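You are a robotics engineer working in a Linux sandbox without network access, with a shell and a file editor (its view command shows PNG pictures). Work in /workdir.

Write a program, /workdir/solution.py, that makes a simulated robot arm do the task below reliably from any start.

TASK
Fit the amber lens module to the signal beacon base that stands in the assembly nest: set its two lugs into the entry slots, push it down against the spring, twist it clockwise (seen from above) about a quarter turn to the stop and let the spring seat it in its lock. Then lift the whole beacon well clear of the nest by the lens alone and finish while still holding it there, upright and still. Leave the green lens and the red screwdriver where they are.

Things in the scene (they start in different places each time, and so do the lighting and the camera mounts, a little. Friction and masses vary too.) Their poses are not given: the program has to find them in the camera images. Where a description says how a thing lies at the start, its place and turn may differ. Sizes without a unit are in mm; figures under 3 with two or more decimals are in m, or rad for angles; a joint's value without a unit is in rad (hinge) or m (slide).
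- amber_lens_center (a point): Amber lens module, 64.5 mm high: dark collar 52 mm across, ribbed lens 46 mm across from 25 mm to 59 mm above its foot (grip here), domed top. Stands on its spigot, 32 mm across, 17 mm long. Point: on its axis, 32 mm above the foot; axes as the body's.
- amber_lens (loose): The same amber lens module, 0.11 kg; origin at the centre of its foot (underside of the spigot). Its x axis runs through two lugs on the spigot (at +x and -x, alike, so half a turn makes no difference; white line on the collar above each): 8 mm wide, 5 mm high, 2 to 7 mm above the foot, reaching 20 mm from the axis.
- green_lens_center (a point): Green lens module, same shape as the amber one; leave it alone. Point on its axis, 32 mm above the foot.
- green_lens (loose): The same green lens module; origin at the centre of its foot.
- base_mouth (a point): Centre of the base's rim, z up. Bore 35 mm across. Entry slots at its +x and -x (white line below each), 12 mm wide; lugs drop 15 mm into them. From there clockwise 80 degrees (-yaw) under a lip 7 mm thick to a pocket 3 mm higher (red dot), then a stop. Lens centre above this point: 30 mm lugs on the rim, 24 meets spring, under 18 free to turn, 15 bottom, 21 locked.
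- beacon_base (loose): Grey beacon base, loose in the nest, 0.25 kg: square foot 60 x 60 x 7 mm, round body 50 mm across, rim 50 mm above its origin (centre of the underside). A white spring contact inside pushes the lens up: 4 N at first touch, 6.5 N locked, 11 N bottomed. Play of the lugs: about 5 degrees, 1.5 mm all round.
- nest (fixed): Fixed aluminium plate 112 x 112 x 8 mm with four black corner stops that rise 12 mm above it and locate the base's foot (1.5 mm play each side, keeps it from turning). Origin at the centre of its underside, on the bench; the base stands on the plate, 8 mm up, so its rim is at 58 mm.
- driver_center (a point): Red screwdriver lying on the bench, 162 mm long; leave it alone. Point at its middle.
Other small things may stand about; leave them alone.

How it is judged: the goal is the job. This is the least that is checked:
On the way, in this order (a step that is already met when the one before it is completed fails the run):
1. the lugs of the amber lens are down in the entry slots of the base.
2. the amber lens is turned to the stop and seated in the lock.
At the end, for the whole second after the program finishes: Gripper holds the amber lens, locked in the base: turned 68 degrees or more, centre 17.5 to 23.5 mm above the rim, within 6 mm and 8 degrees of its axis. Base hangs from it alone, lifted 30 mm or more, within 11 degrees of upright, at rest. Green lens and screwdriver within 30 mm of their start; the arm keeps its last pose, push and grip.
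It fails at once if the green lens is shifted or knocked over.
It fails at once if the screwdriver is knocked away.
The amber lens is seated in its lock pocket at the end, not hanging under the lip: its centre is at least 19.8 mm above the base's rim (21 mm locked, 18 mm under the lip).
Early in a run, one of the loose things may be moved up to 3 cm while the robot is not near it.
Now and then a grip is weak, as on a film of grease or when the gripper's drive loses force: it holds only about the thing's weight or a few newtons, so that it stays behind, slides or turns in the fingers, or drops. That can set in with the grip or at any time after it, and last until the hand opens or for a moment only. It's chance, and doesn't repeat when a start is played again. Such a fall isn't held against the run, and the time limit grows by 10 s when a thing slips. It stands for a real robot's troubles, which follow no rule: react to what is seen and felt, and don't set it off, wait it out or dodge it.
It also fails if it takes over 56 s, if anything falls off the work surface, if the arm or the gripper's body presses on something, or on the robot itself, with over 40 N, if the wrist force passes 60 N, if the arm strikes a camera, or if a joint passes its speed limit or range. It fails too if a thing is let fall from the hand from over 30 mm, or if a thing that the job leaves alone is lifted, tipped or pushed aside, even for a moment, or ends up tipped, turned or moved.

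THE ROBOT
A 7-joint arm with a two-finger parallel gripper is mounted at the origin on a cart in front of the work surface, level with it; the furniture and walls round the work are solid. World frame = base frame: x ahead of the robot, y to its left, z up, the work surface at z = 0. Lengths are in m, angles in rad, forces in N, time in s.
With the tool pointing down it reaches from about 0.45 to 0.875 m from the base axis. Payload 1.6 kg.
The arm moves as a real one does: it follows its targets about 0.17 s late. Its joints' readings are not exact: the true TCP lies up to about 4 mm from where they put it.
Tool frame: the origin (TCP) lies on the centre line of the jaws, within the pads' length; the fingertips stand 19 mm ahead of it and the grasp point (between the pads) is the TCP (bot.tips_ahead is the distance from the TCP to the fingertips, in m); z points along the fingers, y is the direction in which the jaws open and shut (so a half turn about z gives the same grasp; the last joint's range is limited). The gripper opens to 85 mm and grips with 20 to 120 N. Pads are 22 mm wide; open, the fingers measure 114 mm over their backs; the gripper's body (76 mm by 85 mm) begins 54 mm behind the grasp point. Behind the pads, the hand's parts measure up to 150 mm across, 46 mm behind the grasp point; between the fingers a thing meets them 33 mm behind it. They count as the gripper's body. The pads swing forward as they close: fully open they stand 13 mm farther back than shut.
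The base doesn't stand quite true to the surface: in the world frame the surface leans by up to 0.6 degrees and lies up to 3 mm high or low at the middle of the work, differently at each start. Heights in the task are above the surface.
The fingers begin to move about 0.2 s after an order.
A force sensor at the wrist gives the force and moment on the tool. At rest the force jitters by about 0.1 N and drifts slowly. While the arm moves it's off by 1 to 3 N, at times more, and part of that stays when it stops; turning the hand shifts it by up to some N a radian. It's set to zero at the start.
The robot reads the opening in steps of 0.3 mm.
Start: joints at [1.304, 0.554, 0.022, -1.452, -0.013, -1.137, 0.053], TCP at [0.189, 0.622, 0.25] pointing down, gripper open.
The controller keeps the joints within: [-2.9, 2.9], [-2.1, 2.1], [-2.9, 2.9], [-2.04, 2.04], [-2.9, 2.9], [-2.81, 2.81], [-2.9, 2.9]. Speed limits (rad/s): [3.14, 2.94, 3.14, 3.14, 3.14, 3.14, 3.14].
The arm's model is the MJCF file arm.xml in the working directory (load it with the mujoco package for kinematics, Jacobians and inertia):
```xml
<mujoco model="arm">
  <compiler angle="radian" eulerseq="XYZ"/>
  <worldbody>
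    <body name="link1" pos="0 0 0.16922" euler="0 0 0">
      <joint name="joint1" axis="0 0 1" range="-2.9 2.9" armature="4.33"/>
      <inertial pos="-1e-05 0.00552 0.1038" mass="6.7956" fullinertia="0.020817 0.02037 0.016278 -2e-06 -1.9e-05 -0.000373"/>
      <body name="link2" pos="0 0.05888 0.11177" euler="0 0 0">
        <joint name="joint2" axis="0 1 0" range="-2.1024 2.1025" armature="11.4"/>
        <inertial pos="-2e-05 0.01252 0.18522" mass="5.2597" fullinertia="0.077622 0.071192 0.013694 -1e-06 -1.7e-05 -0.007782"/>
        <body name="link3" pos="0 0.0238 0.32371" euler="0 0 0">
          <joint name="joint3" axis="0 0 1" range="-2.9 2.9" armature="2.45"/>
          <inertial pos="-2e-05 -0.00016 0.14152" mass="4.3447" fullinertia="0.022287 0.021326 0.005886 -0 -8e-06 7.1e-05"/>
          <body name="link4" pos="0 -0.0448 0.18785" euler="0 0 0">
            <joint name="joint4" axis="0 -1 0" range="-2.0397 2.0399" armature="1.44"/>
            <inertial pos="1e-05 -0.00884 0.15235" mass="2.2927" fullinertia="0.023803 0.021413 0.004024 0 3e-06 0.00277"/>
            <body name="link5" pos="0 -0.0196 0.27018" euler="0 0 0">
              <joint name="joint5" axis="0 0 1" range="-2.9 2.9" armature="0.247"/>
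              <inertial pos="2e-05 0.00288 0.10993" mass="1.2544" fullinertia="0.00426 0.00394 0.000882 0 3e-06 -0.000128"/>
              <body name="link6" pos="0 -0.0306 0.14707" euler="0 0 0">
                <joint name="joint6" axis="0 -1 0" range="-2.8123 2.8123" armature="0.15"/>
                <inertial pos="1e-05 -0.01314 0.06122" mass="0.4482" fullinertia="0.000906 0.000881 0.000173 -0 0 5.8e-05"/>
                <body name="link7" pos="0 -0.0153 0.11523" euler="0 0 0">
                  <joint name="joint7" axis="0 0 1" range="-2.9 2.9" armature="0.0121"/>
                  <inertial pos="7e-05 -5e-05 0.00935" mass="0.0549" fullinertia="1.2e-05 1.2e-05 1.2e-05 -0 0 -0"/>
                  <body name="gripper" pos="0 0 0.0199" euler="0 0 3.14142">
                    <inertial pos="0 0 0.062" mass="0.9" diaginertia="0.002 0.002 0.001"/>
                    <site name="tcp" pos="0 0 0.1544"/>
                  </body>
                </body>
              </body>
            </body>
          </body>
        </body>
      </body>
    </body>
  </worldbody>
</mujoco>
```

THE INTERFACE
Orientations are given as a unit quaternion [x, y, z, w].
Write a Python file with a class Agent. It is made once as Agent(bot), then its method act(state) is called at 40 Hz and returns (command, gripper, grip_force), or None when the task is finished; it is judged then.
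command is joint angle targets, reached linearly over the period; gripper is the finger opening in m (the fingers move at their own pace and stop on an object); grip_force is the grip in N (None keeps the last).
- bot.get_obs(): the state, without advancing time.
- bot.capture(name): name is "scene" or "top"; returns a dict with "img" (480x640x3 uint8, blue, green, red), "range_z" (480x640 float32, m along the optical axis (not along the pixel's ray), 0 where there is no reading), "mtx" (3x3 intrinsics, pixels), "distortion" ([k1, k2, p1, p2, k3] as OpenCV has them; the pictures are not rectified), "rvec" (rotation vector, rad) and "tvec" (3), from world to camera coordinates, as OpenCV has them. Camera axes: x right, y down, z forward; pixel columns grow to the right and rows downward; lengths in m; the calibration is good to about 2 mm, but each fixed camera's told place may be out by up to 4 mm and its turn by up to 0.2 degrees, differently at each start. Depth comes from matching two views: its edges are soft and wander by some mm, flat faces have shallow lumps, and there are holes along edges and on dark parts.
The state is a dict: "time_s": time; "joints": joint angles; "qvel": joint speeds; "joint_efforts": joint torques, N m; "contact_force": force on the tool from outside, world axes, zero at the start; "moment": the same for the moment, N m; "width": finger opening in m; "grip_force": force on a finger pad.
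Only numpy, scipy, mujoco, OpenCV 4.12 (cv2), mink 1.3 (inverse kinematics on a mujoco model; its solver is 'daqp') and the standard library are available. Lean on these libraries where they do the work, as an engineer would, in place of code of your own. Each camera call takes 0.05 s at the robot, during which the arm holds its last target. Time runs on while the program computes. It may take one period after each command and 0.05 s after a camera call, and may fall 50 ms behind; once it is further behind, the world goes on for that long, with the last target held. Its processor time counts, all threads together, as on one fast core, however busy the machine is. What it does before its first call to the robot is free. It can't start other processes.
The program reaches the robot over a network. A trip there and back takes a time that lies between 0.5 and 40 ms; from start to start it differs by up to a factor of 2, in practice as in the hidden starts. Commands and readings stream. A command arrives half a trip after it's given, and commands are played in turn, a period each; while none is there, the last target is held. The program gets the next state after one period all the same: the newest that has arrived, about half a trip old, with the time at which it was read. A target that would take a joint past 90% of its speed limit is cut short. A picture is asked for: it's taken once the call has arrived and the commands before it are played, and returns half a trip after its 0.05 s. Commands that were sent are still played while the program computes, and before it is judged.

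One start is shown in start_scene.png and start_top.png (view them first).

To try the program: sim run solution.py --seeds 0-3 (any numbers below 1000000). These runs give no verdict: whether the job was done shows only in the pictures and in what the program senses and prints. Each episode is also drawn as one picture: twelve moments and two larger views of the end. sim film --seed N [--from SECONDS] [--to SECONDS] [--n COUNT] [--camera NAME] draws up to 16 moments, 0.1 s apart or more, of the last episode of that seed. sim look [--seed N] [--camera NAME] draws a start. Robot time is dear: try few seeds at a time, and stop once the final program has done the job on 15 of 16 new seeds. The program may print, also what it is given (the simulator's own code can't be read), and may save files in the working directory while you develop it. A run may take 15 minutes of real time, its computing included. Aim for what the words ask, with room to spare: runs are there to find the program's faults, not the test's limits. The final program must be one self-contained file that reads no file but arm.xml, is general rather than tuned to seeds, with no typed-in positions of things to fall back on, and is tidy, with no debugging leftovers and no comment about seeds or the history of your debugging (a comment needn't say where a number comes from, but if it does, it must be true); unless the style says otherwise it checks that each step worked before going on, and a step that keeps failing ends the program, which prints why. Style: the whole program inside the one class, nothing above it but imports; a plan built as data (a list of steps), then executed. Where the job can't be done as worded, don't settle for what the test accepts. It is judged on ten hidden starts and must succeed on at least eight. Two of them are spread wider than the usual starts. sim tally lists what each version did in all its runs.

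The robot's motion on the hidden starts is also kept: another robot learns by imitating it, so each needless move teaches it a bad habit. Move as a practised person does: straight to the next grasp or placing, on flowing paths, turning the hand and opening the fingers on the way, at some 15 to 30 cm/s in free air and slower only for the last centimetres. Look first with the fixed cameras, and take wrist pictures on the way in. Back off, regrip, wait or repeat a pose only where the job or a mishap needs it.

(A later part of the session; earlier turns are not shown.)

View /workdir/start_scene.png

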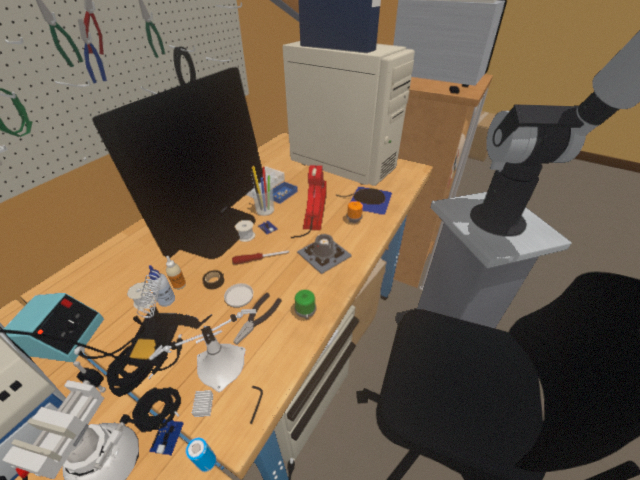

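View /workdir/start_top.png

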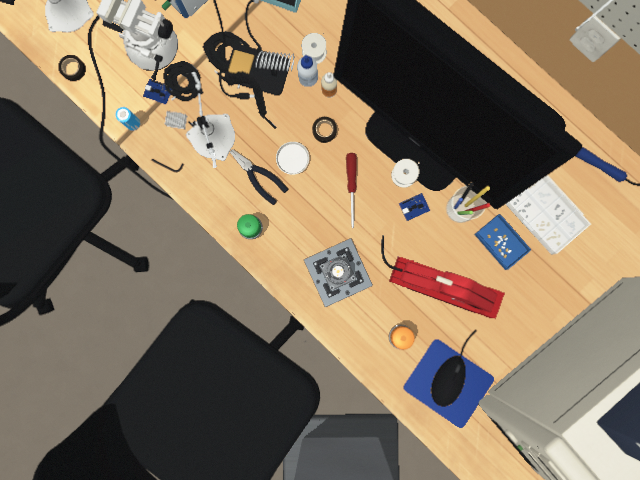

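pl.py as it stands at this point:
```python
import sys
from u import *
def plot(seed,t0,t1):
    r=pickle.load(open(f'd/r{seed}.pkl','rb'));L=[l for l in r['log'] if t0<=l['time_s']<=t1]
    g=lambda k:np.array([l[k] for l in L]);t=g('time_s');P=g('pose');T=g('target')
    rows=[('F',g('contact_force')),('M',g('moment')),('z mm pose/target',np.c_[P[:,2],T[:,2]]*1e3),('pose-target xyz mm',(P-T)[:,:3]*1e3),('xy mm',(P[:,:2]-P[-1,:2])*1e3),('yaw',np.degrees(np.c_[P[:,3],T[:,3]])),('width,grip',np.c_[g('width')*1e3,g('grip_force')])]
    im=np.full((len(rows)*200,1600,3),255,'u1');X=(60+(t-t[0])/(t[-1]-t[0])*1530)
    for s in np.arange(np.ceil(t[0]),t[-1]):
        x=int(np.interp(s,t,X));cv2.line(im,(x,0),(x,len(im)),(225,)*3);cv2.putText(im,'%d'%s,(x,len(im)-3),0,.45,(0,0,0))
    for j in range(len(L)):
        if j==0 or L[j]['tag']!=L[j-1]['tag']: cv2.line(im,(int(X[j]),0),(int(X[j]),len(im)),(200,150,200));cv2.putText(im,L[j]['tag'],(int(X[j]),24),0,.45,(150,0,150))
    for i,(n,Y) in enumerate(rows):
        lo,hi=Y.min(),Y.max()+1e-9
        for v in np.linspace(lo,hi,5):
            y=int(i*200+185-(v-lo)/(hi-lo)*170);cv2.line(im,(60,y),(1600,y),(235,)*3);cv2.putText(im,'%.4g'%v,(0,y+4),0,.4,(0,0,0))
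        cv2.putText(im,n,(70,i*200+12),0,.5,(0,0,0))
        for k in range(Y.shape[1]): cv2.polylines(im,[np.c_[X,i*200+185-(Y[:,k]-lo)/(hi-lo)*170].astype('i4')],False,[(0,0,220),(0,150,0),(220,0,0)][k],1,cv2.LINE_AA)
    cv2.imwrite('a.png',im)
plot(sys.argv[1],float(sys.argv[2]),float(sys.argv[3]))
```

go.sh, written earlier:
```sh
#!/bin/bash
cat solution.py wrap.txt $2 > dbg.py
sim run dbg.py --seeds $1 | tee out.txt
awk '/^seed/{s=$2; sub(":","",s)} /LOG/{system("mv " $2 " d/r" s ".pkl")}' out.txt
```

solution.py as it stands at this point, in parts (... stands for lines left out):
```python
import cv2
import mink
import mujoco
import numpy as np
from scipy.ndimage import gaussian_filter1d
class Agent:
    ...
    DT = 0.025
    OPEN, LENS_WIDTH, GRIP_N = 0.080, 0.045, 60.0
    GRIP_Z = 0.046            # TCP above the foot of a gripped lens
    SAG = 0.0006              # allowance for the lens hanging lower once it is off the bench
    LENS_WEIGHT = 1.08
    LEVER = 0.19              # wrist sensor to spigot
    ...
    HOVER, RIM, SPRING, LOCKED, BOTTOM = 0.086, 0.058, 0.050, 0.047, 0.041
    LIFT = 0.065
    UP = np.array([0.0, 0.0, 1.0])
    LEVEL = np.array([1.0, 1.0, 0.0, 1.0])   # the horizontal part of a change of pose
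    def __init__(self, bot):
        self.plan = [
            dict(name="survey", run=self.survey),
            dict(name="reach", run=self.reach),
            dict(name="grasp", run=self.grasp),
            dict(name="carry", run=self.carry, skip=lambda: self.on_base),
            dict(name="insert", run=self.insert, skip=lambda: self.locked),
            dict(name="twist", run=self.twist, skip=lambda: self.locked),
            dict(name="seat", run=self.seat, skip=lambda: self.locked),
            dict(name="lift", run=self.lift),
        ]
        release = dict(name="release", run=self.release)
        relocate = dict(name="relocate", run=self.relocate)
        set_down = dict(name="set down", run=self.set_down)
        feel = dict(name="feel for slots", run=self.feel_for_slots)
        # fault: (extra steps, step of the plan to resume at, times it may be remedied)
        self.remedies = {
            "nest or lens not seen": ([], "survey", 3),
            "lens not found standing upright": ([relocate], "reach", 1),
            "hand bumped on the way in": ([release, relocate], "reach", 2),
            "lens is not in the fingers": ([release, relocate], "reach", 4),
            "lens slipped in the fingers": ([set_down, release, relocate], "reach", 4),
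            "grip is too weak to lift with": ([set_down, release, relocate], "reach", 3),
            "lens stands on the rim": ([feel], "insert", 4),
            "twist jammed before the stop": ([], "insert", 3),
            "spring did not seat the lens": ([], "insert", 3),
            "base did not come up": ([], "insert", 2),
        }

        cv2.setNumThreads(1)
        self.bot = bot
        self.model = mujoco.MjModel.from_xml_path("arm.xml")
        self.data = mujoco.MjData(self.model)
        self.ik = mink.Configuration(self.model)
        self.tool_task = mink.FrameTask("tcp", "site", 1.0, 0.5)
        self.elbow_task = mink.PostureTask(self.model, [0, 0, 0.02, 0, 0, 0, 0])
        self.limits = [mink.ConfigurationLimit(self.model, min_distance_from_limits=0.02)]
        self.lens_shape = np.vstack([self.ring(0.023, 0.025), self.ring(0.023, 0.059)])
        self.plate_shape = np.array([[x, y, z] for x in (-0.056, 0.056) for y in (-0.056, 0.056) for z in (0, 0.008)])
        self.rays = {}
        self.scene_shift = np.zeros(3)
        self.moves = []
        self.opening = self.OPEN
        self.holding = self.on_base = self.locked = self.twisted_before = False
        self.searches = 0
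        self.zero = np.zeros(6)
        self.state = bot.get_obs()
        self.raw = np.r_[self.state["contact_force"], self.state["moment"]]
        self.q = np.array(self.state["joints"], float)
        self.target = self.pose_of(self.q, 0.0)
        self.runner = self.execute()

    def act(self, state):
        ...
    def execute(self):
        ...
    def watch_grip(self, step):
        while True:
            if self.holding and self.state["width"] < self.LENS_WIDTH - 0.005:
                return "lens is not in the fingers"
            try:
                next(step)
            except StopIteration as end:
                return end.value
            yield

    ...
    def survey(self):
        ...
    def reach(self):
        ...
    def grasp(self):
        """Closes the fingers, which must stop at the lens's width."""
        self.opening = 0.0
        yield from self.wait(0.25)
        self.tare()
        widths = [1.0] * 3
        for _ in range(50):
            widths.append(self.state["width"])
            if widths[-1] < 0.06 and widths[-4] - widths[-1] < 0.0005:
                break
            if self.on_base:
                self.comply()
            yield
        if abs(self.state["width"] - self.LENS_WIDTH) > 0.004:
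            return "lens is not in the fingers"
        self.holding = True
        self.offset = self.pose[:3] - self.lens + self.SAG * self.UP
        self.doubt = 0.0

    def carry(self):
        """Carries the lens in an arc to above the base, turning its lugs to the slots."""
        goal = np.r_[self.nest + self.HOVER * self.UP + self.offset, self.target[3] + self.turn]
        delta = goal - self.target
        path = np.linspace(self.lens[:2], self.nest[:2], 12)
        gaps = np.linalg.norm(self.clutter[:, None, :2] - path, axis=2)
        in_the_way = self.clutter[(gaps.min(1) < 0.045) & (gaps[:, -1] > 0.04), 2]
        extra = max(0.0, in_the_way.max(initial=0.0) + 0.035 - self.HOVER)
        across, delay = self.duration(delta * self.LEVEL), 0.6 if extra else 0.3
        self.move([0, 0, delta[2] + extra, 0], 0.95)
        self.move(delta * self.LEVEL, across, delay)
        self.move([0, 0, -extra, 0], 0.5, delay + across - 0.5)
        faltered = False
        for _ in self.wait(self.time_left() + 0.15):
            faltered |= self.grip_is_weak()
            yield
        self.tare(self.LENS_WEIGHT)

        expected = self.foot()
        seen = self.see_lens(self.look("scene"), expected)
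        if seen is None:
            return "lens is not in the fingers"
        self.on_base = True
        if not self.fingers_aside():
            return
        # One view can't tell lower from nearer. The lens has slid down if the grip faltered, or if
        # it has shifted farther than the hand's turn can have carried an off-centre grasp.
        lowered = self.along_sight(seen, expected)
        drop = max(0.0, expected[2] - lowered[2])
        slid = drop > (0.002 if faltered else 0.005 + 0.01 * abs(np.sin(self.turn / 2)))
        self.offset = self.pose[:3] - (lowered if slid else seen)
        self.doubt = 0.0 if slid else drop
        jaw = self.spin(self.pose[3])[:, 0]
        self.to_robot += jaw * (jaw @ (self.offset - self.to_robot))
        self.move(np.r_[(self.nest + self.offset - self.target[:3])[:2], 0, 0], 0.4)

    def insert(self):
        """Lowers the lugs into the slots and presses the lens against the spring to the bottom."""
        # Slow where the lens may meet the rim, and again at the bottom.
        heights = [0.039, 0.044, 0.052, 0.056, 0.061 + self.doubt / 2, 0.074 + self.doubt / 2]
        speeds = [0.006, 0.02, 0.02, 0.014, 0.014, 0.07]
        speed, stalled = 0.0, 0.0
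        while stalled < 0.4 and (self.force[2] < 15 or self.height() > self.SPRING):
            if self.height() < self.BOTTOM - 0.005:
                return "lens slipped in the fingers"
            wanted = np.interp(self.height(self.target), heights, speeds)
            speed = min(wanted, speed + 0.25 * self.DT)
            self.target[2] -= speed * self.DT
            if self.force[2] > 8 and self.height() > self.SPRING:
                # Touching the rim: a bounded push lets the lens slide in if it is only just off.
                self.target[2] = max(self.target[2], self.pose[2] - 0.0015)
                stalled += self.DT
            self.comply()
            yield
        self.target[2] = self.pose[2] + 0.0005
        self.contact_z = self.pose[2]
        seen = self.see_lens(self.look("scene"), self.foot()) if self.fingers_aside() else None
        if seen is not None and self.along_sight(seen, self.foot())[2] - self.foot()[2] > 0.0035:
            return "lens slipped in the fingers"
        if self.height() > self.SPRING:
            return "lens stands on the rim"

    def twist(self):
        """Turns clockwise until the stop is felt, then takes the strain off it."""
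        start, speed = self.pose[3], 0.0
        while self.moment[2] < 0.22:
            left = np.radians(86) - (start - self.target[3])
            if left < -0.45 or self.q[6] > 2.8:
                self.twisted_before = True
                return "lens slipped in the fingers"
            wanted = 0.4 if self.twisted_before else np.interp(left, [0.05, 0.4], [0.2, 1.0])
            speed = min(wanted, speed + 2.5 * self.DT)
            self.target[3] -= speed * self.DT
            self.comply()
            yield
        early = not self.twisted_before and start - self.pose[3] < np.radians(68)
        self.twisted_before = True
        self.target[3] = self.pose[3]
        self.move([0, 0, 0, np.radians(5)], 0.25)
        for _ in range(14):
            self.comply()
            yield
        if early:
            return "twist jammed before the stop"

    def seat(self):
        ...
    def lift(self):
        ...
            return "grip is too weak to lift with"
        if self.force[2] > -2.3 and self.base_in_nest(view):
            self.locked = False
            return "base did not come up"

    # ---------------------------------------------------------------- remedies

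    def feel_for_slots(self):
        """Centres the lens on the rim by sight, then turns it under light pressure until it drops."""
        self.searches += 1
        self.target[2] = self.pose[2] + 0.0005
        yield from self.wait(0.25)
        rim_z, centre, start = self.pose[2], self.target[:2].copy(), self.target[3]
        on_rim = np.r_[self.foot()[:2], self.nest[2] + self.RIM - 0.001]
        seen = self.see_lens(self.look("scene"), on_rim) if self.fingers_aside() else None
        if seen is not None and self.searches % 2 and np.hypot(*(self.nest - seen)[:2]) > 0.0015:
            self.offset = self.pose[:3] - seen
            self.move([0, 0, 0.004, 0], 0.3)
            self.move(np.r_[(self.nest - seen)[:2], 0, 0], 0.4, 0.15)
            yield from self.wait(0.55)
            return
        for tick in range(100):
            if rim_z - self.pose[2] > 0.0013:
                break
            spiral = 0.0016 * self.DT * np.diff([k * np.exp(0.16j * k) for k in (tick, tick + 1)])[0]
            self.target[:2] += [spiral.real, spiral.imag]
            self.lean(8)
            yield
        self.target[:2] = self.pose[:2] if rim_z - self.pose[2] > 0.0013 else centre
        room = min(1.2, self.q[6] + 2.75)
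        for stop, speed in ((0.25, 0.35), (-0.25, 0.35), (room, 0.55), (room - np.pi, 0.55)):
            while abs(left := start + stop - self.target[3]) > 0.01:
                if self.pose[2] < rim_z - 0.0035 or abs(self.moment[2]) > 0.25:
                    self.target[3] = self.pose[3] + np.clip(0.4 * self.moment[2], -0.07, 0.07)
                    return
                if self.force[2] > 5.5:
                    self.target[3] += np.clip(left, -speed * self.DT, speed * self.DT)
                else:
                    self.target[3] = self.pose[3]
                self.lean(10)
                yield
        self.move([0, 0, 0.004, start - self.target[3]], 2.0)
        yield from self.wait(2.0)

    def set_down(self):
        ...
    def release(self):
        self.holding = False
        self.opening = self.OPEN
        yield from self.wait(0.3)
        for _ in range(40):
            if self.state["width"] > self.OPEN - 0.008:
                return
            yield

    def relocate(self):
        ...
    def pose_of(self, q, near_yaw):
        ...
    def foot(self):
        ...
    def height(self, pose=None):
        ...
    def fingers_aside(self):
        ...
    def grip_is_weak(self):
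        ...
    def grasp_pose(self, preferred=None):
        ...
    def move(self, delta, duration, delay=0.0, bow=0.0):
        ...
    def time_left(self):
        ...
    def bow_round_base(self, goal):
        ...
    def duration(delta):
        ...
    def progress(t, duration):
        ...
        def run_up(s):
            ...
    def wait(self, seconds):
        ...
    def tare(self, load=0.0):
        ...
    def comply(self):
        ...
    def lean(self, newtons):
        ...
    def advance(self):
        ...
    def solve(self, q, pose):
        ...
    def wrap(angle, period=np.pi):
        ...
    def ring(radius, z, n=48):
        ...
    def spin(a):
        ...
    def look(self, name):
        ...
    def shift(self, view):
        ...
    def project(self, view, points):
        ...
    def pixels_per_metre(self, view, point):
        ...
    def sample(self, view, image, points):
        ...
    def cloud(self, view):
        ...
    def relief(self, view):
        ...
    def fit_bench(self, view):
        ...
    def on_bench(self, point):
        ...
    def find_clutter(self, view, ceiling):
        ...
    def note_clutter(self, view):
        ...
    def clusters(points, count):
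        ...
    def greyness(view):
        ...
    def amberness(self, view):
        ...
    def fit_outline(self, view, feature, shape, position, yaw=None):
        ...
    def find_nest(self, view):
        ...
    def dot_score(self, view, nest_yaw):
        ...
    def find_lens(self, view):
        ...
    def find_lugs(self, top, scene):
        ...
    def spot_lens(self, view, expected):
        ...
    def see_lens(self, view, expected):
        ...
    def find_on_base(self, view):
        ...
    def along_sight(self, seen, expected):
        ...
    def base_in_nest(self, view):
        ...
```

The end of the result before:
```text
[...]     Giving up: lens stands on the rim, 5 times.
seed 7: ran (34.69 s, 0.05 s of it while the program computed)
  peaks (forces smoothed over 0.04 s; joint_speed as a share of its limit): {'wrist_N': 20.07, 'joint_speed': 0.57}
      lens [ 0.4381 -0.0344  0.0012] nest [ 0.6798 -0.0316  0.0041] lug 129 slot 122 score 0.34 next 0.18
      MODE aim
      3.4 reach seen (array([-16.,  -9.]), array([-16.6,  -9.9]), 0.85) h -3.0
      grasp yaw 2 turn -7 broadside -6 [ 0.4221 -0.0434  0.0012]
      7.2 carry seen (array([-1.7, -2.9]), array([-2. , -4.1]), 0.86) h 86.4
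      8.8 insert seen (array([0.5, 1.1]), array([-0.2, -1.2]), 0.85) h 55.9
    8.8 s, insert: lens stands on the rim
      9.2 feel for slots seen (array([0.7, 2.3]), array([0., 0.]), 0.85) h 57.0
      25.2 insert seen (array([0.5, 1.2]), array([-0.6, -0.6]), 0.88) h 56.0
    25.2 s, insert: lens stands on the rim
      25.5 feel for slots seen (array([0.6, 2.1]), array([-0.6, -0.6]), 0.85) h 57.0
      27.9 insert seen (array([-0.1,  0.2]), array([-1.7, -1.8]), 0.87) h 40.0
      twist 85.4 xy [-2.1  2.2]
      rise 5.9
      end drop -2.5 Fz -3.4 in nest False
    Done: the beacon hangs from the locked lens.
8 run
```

```bash
cd /workdir; python3 pl.py 7 8 28; cp a.png c.png; python3 pl.py 4 8 20
```

View /workdir/c.png

View /workdir/a.png

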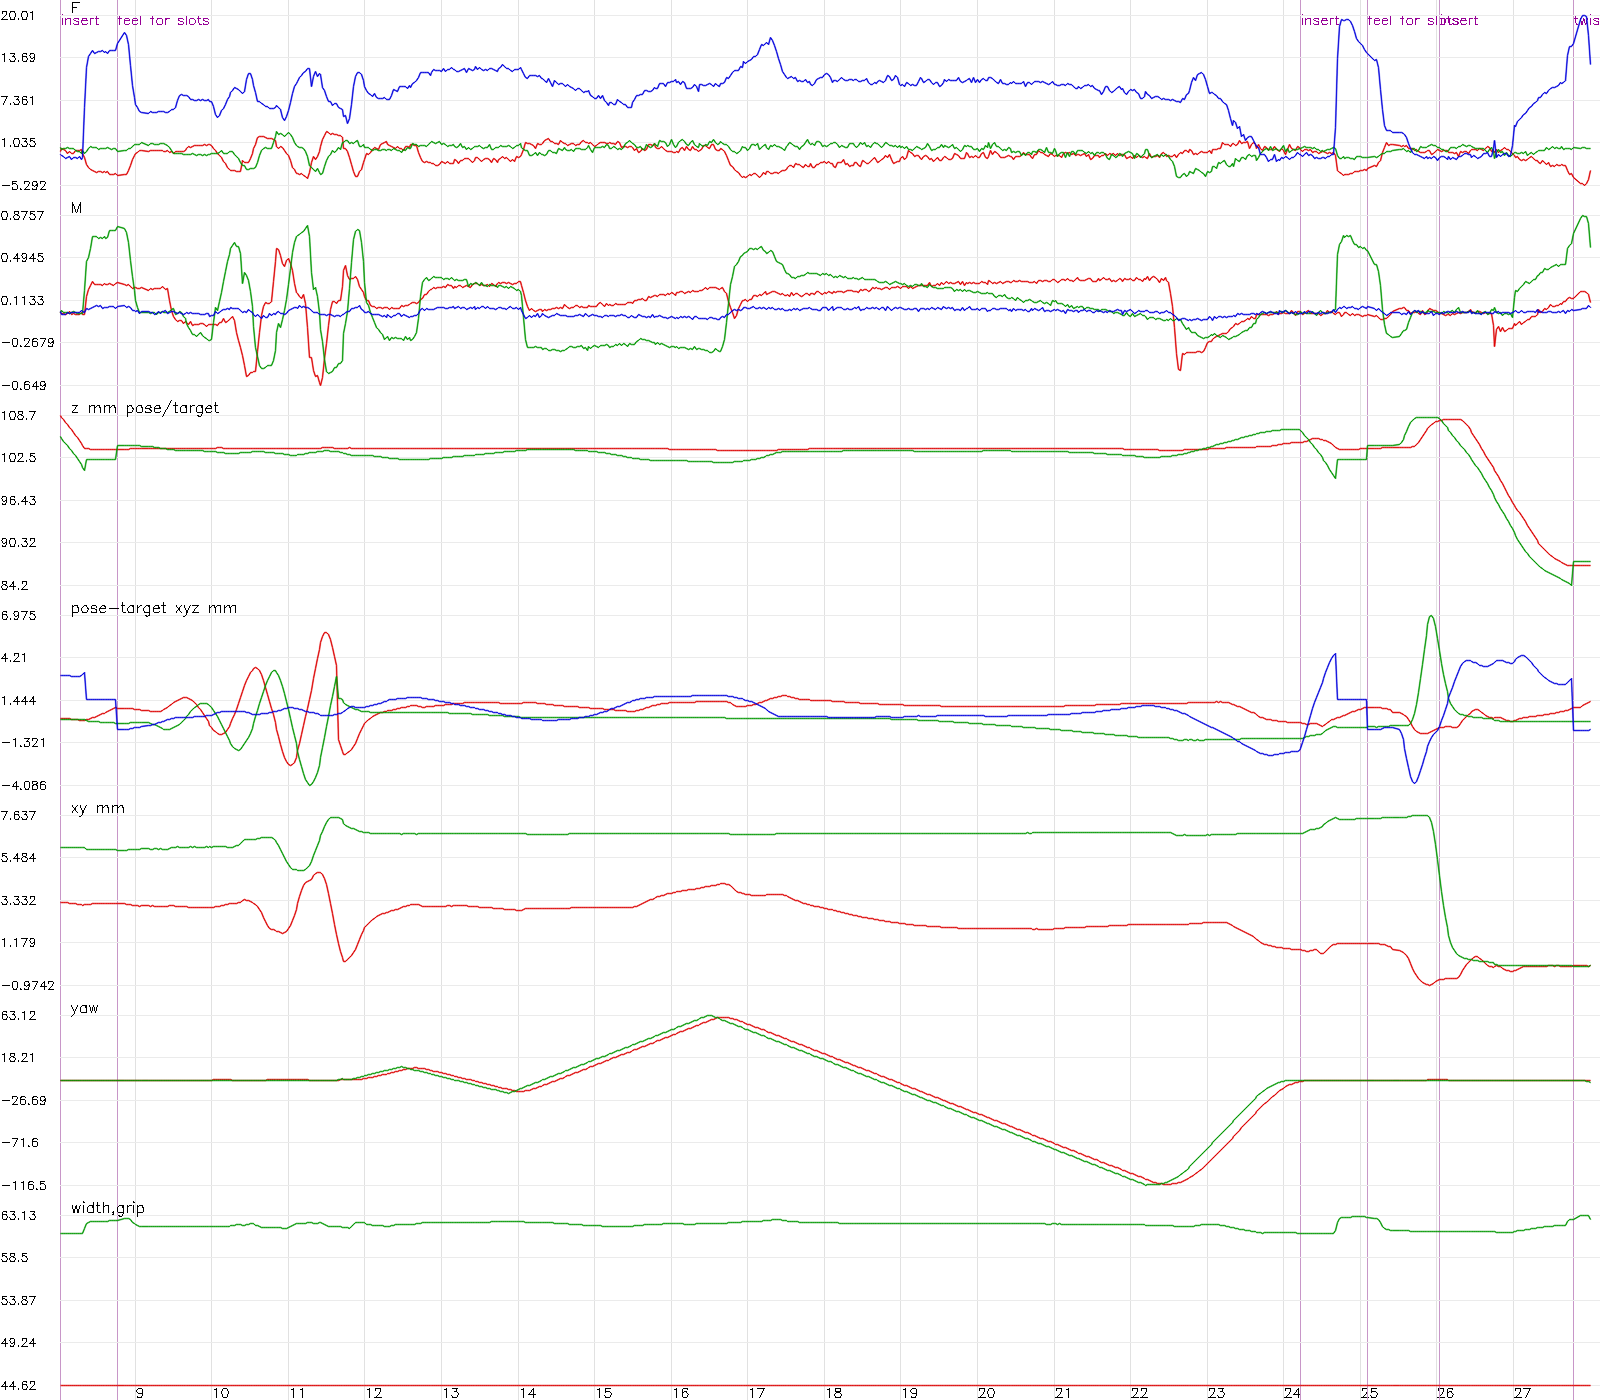

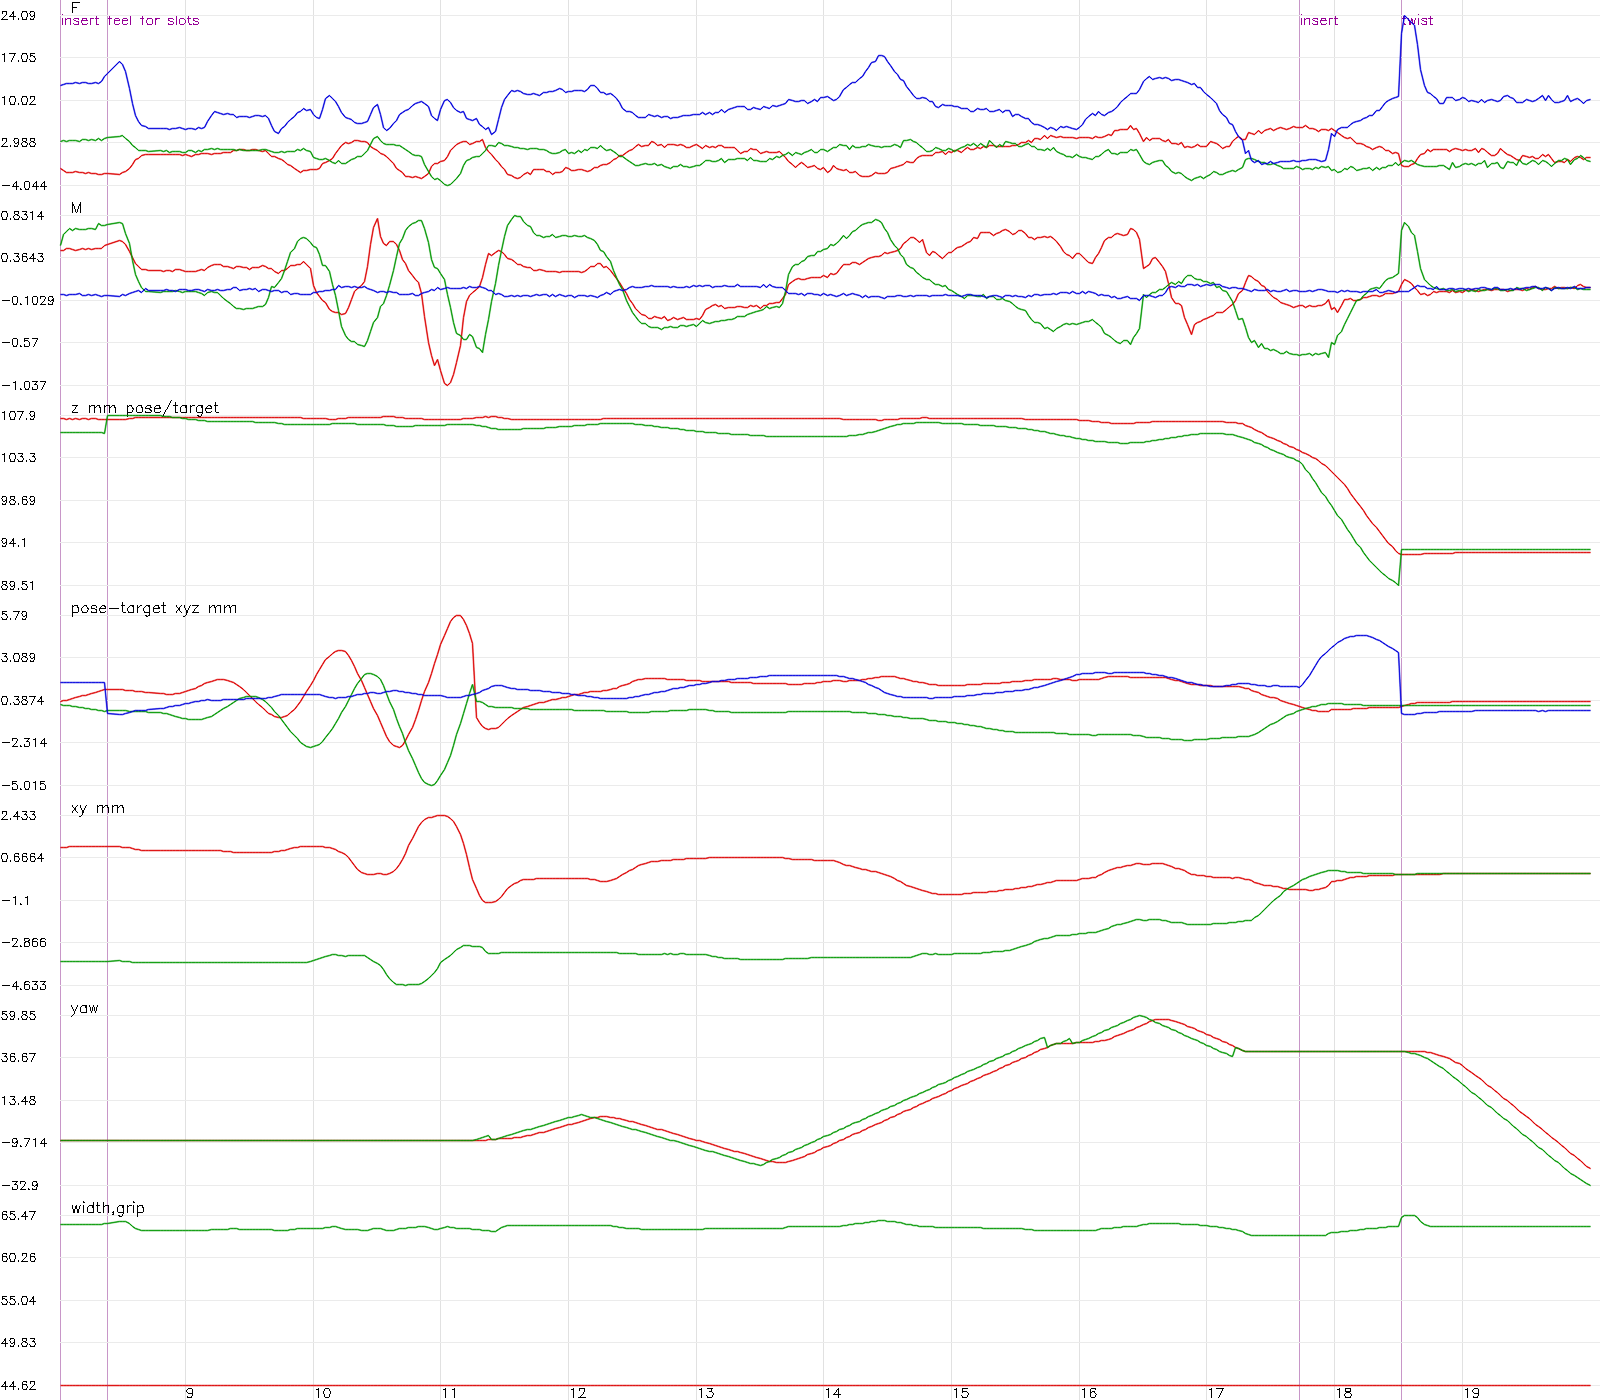

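```bash
cd /workdir; python3 - <<'E'
exec(open('ed.py').read())
rep('''- 0.005:
                return "lens is not in the fingers"
            try''','''- 0.005:
                self.holding = False
                return "lens is not in the fingers"
            try''')
between("        seen = self.see_lens(self.look(\"scene\"), self.foot()) if","    def twist(self)",'''        if not self.fingers_aside():
            return "lens is stuck behind a finger's cover" if self.height() > self.SPRING else None
        seen = self.see_lens(self.look("scene"), self.foot())
        if seen is not None and abs(self.along_sight(seen, self.foot()) - self.foot())[2] > 0.0035:
            return "lens slipped in the fingers"
        if self.height() > self.SPRING:
            return "lens stands on the rim"

''')
s=s.replace("lens is stuck behind a finger's cover","lens stands on the rim, out of sight")
rep('''            "twist jammed''','''            "lens stands on the rim, out of sight": ([set_down, release, relocate], "reach", 2),
            "twist jammed''')
rep('''([feel], "insert", 4)''','''([feel], "insert", 5)''')
between("    def feel_for_slots","        room = min(",'''    def feel_for_slots(self):
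        """Centres the lens on the rim by sight or, if it is centred, turns it under light pressure until it drops."""
        yield from self.wait(0.15)
        view = self.look("scene")
        # Nearly centred, the lens rests on its lugs; far off, on its foot, 2 mm higher.
        for height in (self.RIM - 0.002, self.RIM):
            seen = self.see_lens(view, np.r_[self.foot()[:2], self.nest[2] + height])
            error = np.zeros(2) if seen is None else (seen - self.nest)[:2]
            if np.hypot(*error) < 0.004:
                break
        self.centrings = self.centrings + 1 if np.hypot(*error) > 0.0013 and self.centrings < 2 else 0
        if self.centrings:
            self.offset = self.pose[:3] - seen
            self.move([0, 0, 0.004, 0], 0.3)
            self.move(np.r_[self.pose[:2] - error - self.target[:2], 0, 0], 0.4, 0.15)
            yield from self.wait(0.55)
            return
        rim_z, start = self.pose[2], self.target[3]
''')
rep("self.searches = 0","self.centrings = 0")
save()
s=open('inj.txt').read().replace(";s.searches=1","").replace("s.move([.002,.004,0,0],.3)","s.move([.002,.003,0,0],.3)")
open('inj.txt','w').write(s)
E
./go.sh 0,4,5,6,7 inj.txt | grep -v -e LOG -e drawn -e printed
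```

```text
seed 0: ran (18.9 s)
  peaks (forces smoothed over 0.04 s; joint_speed as a share of its limit): {'wrist_N': 19.68, 'joint_speed': 0.3}
      lens [0.6234 0.1644 0.0069] nest [ 0.5907 -0.0133  0.006 ] lug 165 slot 157 score 0.58 next 0.07
      MODE stay
      3.2 reach seen (array([0.1, 0.5]), array([-0.7,  0.2]), 1.0) h 0.9
      grasp yaw -7 turn -8 broadside -15 [0.6233 0.1644 0.0069]
    5.2 s, carry: lens is not in the fingers
      6.0 relocate seen None h 50.0
      6.0 relocate seen (array([-0.8,  0.3]), array([-1.2,  0.3]), 0.98) h 0.9
      6.8 reach seen (array([-0.8,  0.7]), array([-0.7,  0.2]), 0.96) h 0.9
      grasp yaw -7 turn -8 broadside -15 [0.6233 0.1644 0.0069]
      9.9 carry seen (array([-0.9,  0.7]), array([-1.9, -3.5]), 0.8) h 86.0
      12.2 insert seen (array([-0. ,  0.4]), array([-2., -3.]), 0.79) h 40.2
      twist 84.6 xy [-1.2  2.3]
      rise 5.9
      end drop -5.1 Fz -3.9 in nest False
    Done: the beacon hangs from the locked lens.
seed 4: ran (21.12 s, 0.05 s of it while the program computed)
  peaks (forces smoothed over 0.04 s; joint_speed as a share of its limit): {'wrist_N': 19.22, 'joint_speed': 0.31}
      lens [0.4815 0.0186 0.0022] nest [0.686  0.0127 0.0005] lug 79 slot 115 score 0.60 next 0.08
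      MODE lug
      3.4 reach seen (array([17.8, -9.2]), array([16.9, -8.6]), 0.92) h 1.7
      grasp yaw 7 turn -16 broadside -9 [0.4993 0.0094 0.0022]
      6.9 carry seen (array([-2.9, -0.7]), array([-4.2, -2.6]), 1.0) h 86.9
      8.6 insert seen (array([ 0.1, -0.2]), array([-0.4, -2.1]), 0.96) h 55.9
    8.6 s, insert: lens stands on the rim
      8.8 feel for slots seen (array([0.2, 0.1]), array([-0.4, -2.1]), 0.93) h 56.0
      twist 84.8 xy [0.3 0.5]
      rise 6.0
      end drop -0.5 Fz -4.1 in nest False
    Done: the beacon hangs from the locked lens.
seed 5: ran (22.53 s)
  peaks (forces smoothed over 0.04 s; joint_speed as a share of its limit): {'wrist_N': 21.11, 'joint_speed': 0.3}
      lens [0.6979 0.0979 0.0076] nest [0.5441 0.0401 0.0071] lug 118 slot 124 score 0.52 next 0.15
      MODE carry
      3.5 reach seen (array([0.6, 0.5]), array([ 0.7, -0.2]), 0.88) h 0.4
      grasp yaw -26 turn 6 broadside -20 [0.6979 0.0979 0.0076]
    5.8 s, carry: lens is not in the fingers
      6.5 relocate seen None h 50.0
      6.5 relocate seen (array([-25.1,  11.8]), array([-26.3,   9.5]), 0.94) h 0.4
      lens [0.6723 0.1089 0.0077] nest [0.5441 0.0401 0.0071] lug 119 slot 124 score 0.38 next 0.09
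      10.4 reach seen (array([0.4, 0.5]), array([ 0.8, -0.6]), 0.85) h 0.6
      grasp yaw -26 turn 5 broadside -20 [0.6723 0.1089 0.0077]
      13.4 carry seen (array([ 1.4, -1.3]), array([ 0.6, -4.5]), 0.97) h 86.4
      15.6 insert seen (array([-0.3,  0.7]), array([-0.5, -0.4]), 0.85) h 40.4
      twist 86.8 xy [-2.4  3.3]
      rise 6.0
      end drop -2.1 Fz -2.9 in nest False
    Done: the beacon hangs from the locked lens.
seed 6: ran (18.67 s)
  peaks (forces smoothed over 0.04 s; joint_speed as a share of its limit): {'wrist_N': 21.78, 'joint_speed': 0.4}
      lens [0.693  0.1251 0.0008] nest [0.5886 0.0564 0.001 ] lug 30 slot 129 score 0.28 next 0.18
      MODE hover
      3.4 reach seen (array([22.7, -3. ]), array([22.6, -4.2]), 0.78) h -0.2
      grasp yaw 64 turn -81 broadside -18 [0.7157 0.1221 0.0008]
      7.3 carry seen (array([ 1.7, -0.5]), array([ 0.6, -4.4]), 0.93) h 87.5
      9.0 insert seen (array([ 4.2, 13.2]), array([ 3.5, 11.6]), 1.0) h 53.3
    9.0 s, insert: lens slipped in the fingers
      10.8 relocate seen (array([-0.7, -0.2]), array([-0.8, -2.8]), 0.92) h 50.0
      12.6 insert seen (array([ 0.1, -0. ]), array([-1.3, -3.3]), 0.97) h 41.0
      twist 76.4 xy [-0.5  1.1]
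      rise 6.0
      end drop -0.8 Fz -3.4 in nest False
    Done: the beacon hangs from the locked lens.
seed 7: ran (18.11 s, 0.05 s of it while the program computed)
  peaks (forces smoothed over 0.04 s; joint_speed as a share of its limit): {'wrist_N': 20.06, 'joint_speed': 0.58}
      lens [ 0.4381 -0.0344  0.0012] nest [ 0.6798 -0.0316  0.0041] lug 129 slot 122 score 0.34 next 0.18
      MODE aim
      3.5 reach seen (array([-16.3,  -9. ]), array([-16.6,  -9.9]), 0.85) h -3.0
      grasp yaw 2 turn -7 broadside -6 [ 0.4218 -0.0434  0.0012]
      7.2 carry seen (array([-1.6, -2.2]), array([-2. , -4.1]), 0.84) h 86.4
      8.9 insert seen (array([0.4, 0.6]), array([-0.2, -1.2]), 0.79) h 55.8
    8.9 s, insert: lens stands on the rim
      9.1 feel for slots seen (array([0.4, 0.5]), array([ 0.2, -0.6]), 0.87) h 56.0
      9.1 feel for slots seen (array([0.6, 3. ]), array([-0.3,  0.8]), 0.87) h 58.0
      11.3 insert seen (array([-0.2,  0.2]), array([-0.2, -1.2]), 0.83) h 41.2
      twist 84.9 xy [-2.3  3.8]
      rise 6.0
      end drop -2.0 Fz -3.8 in nest False
    Done: the beacon hangs from the locked lens.
5 run
```

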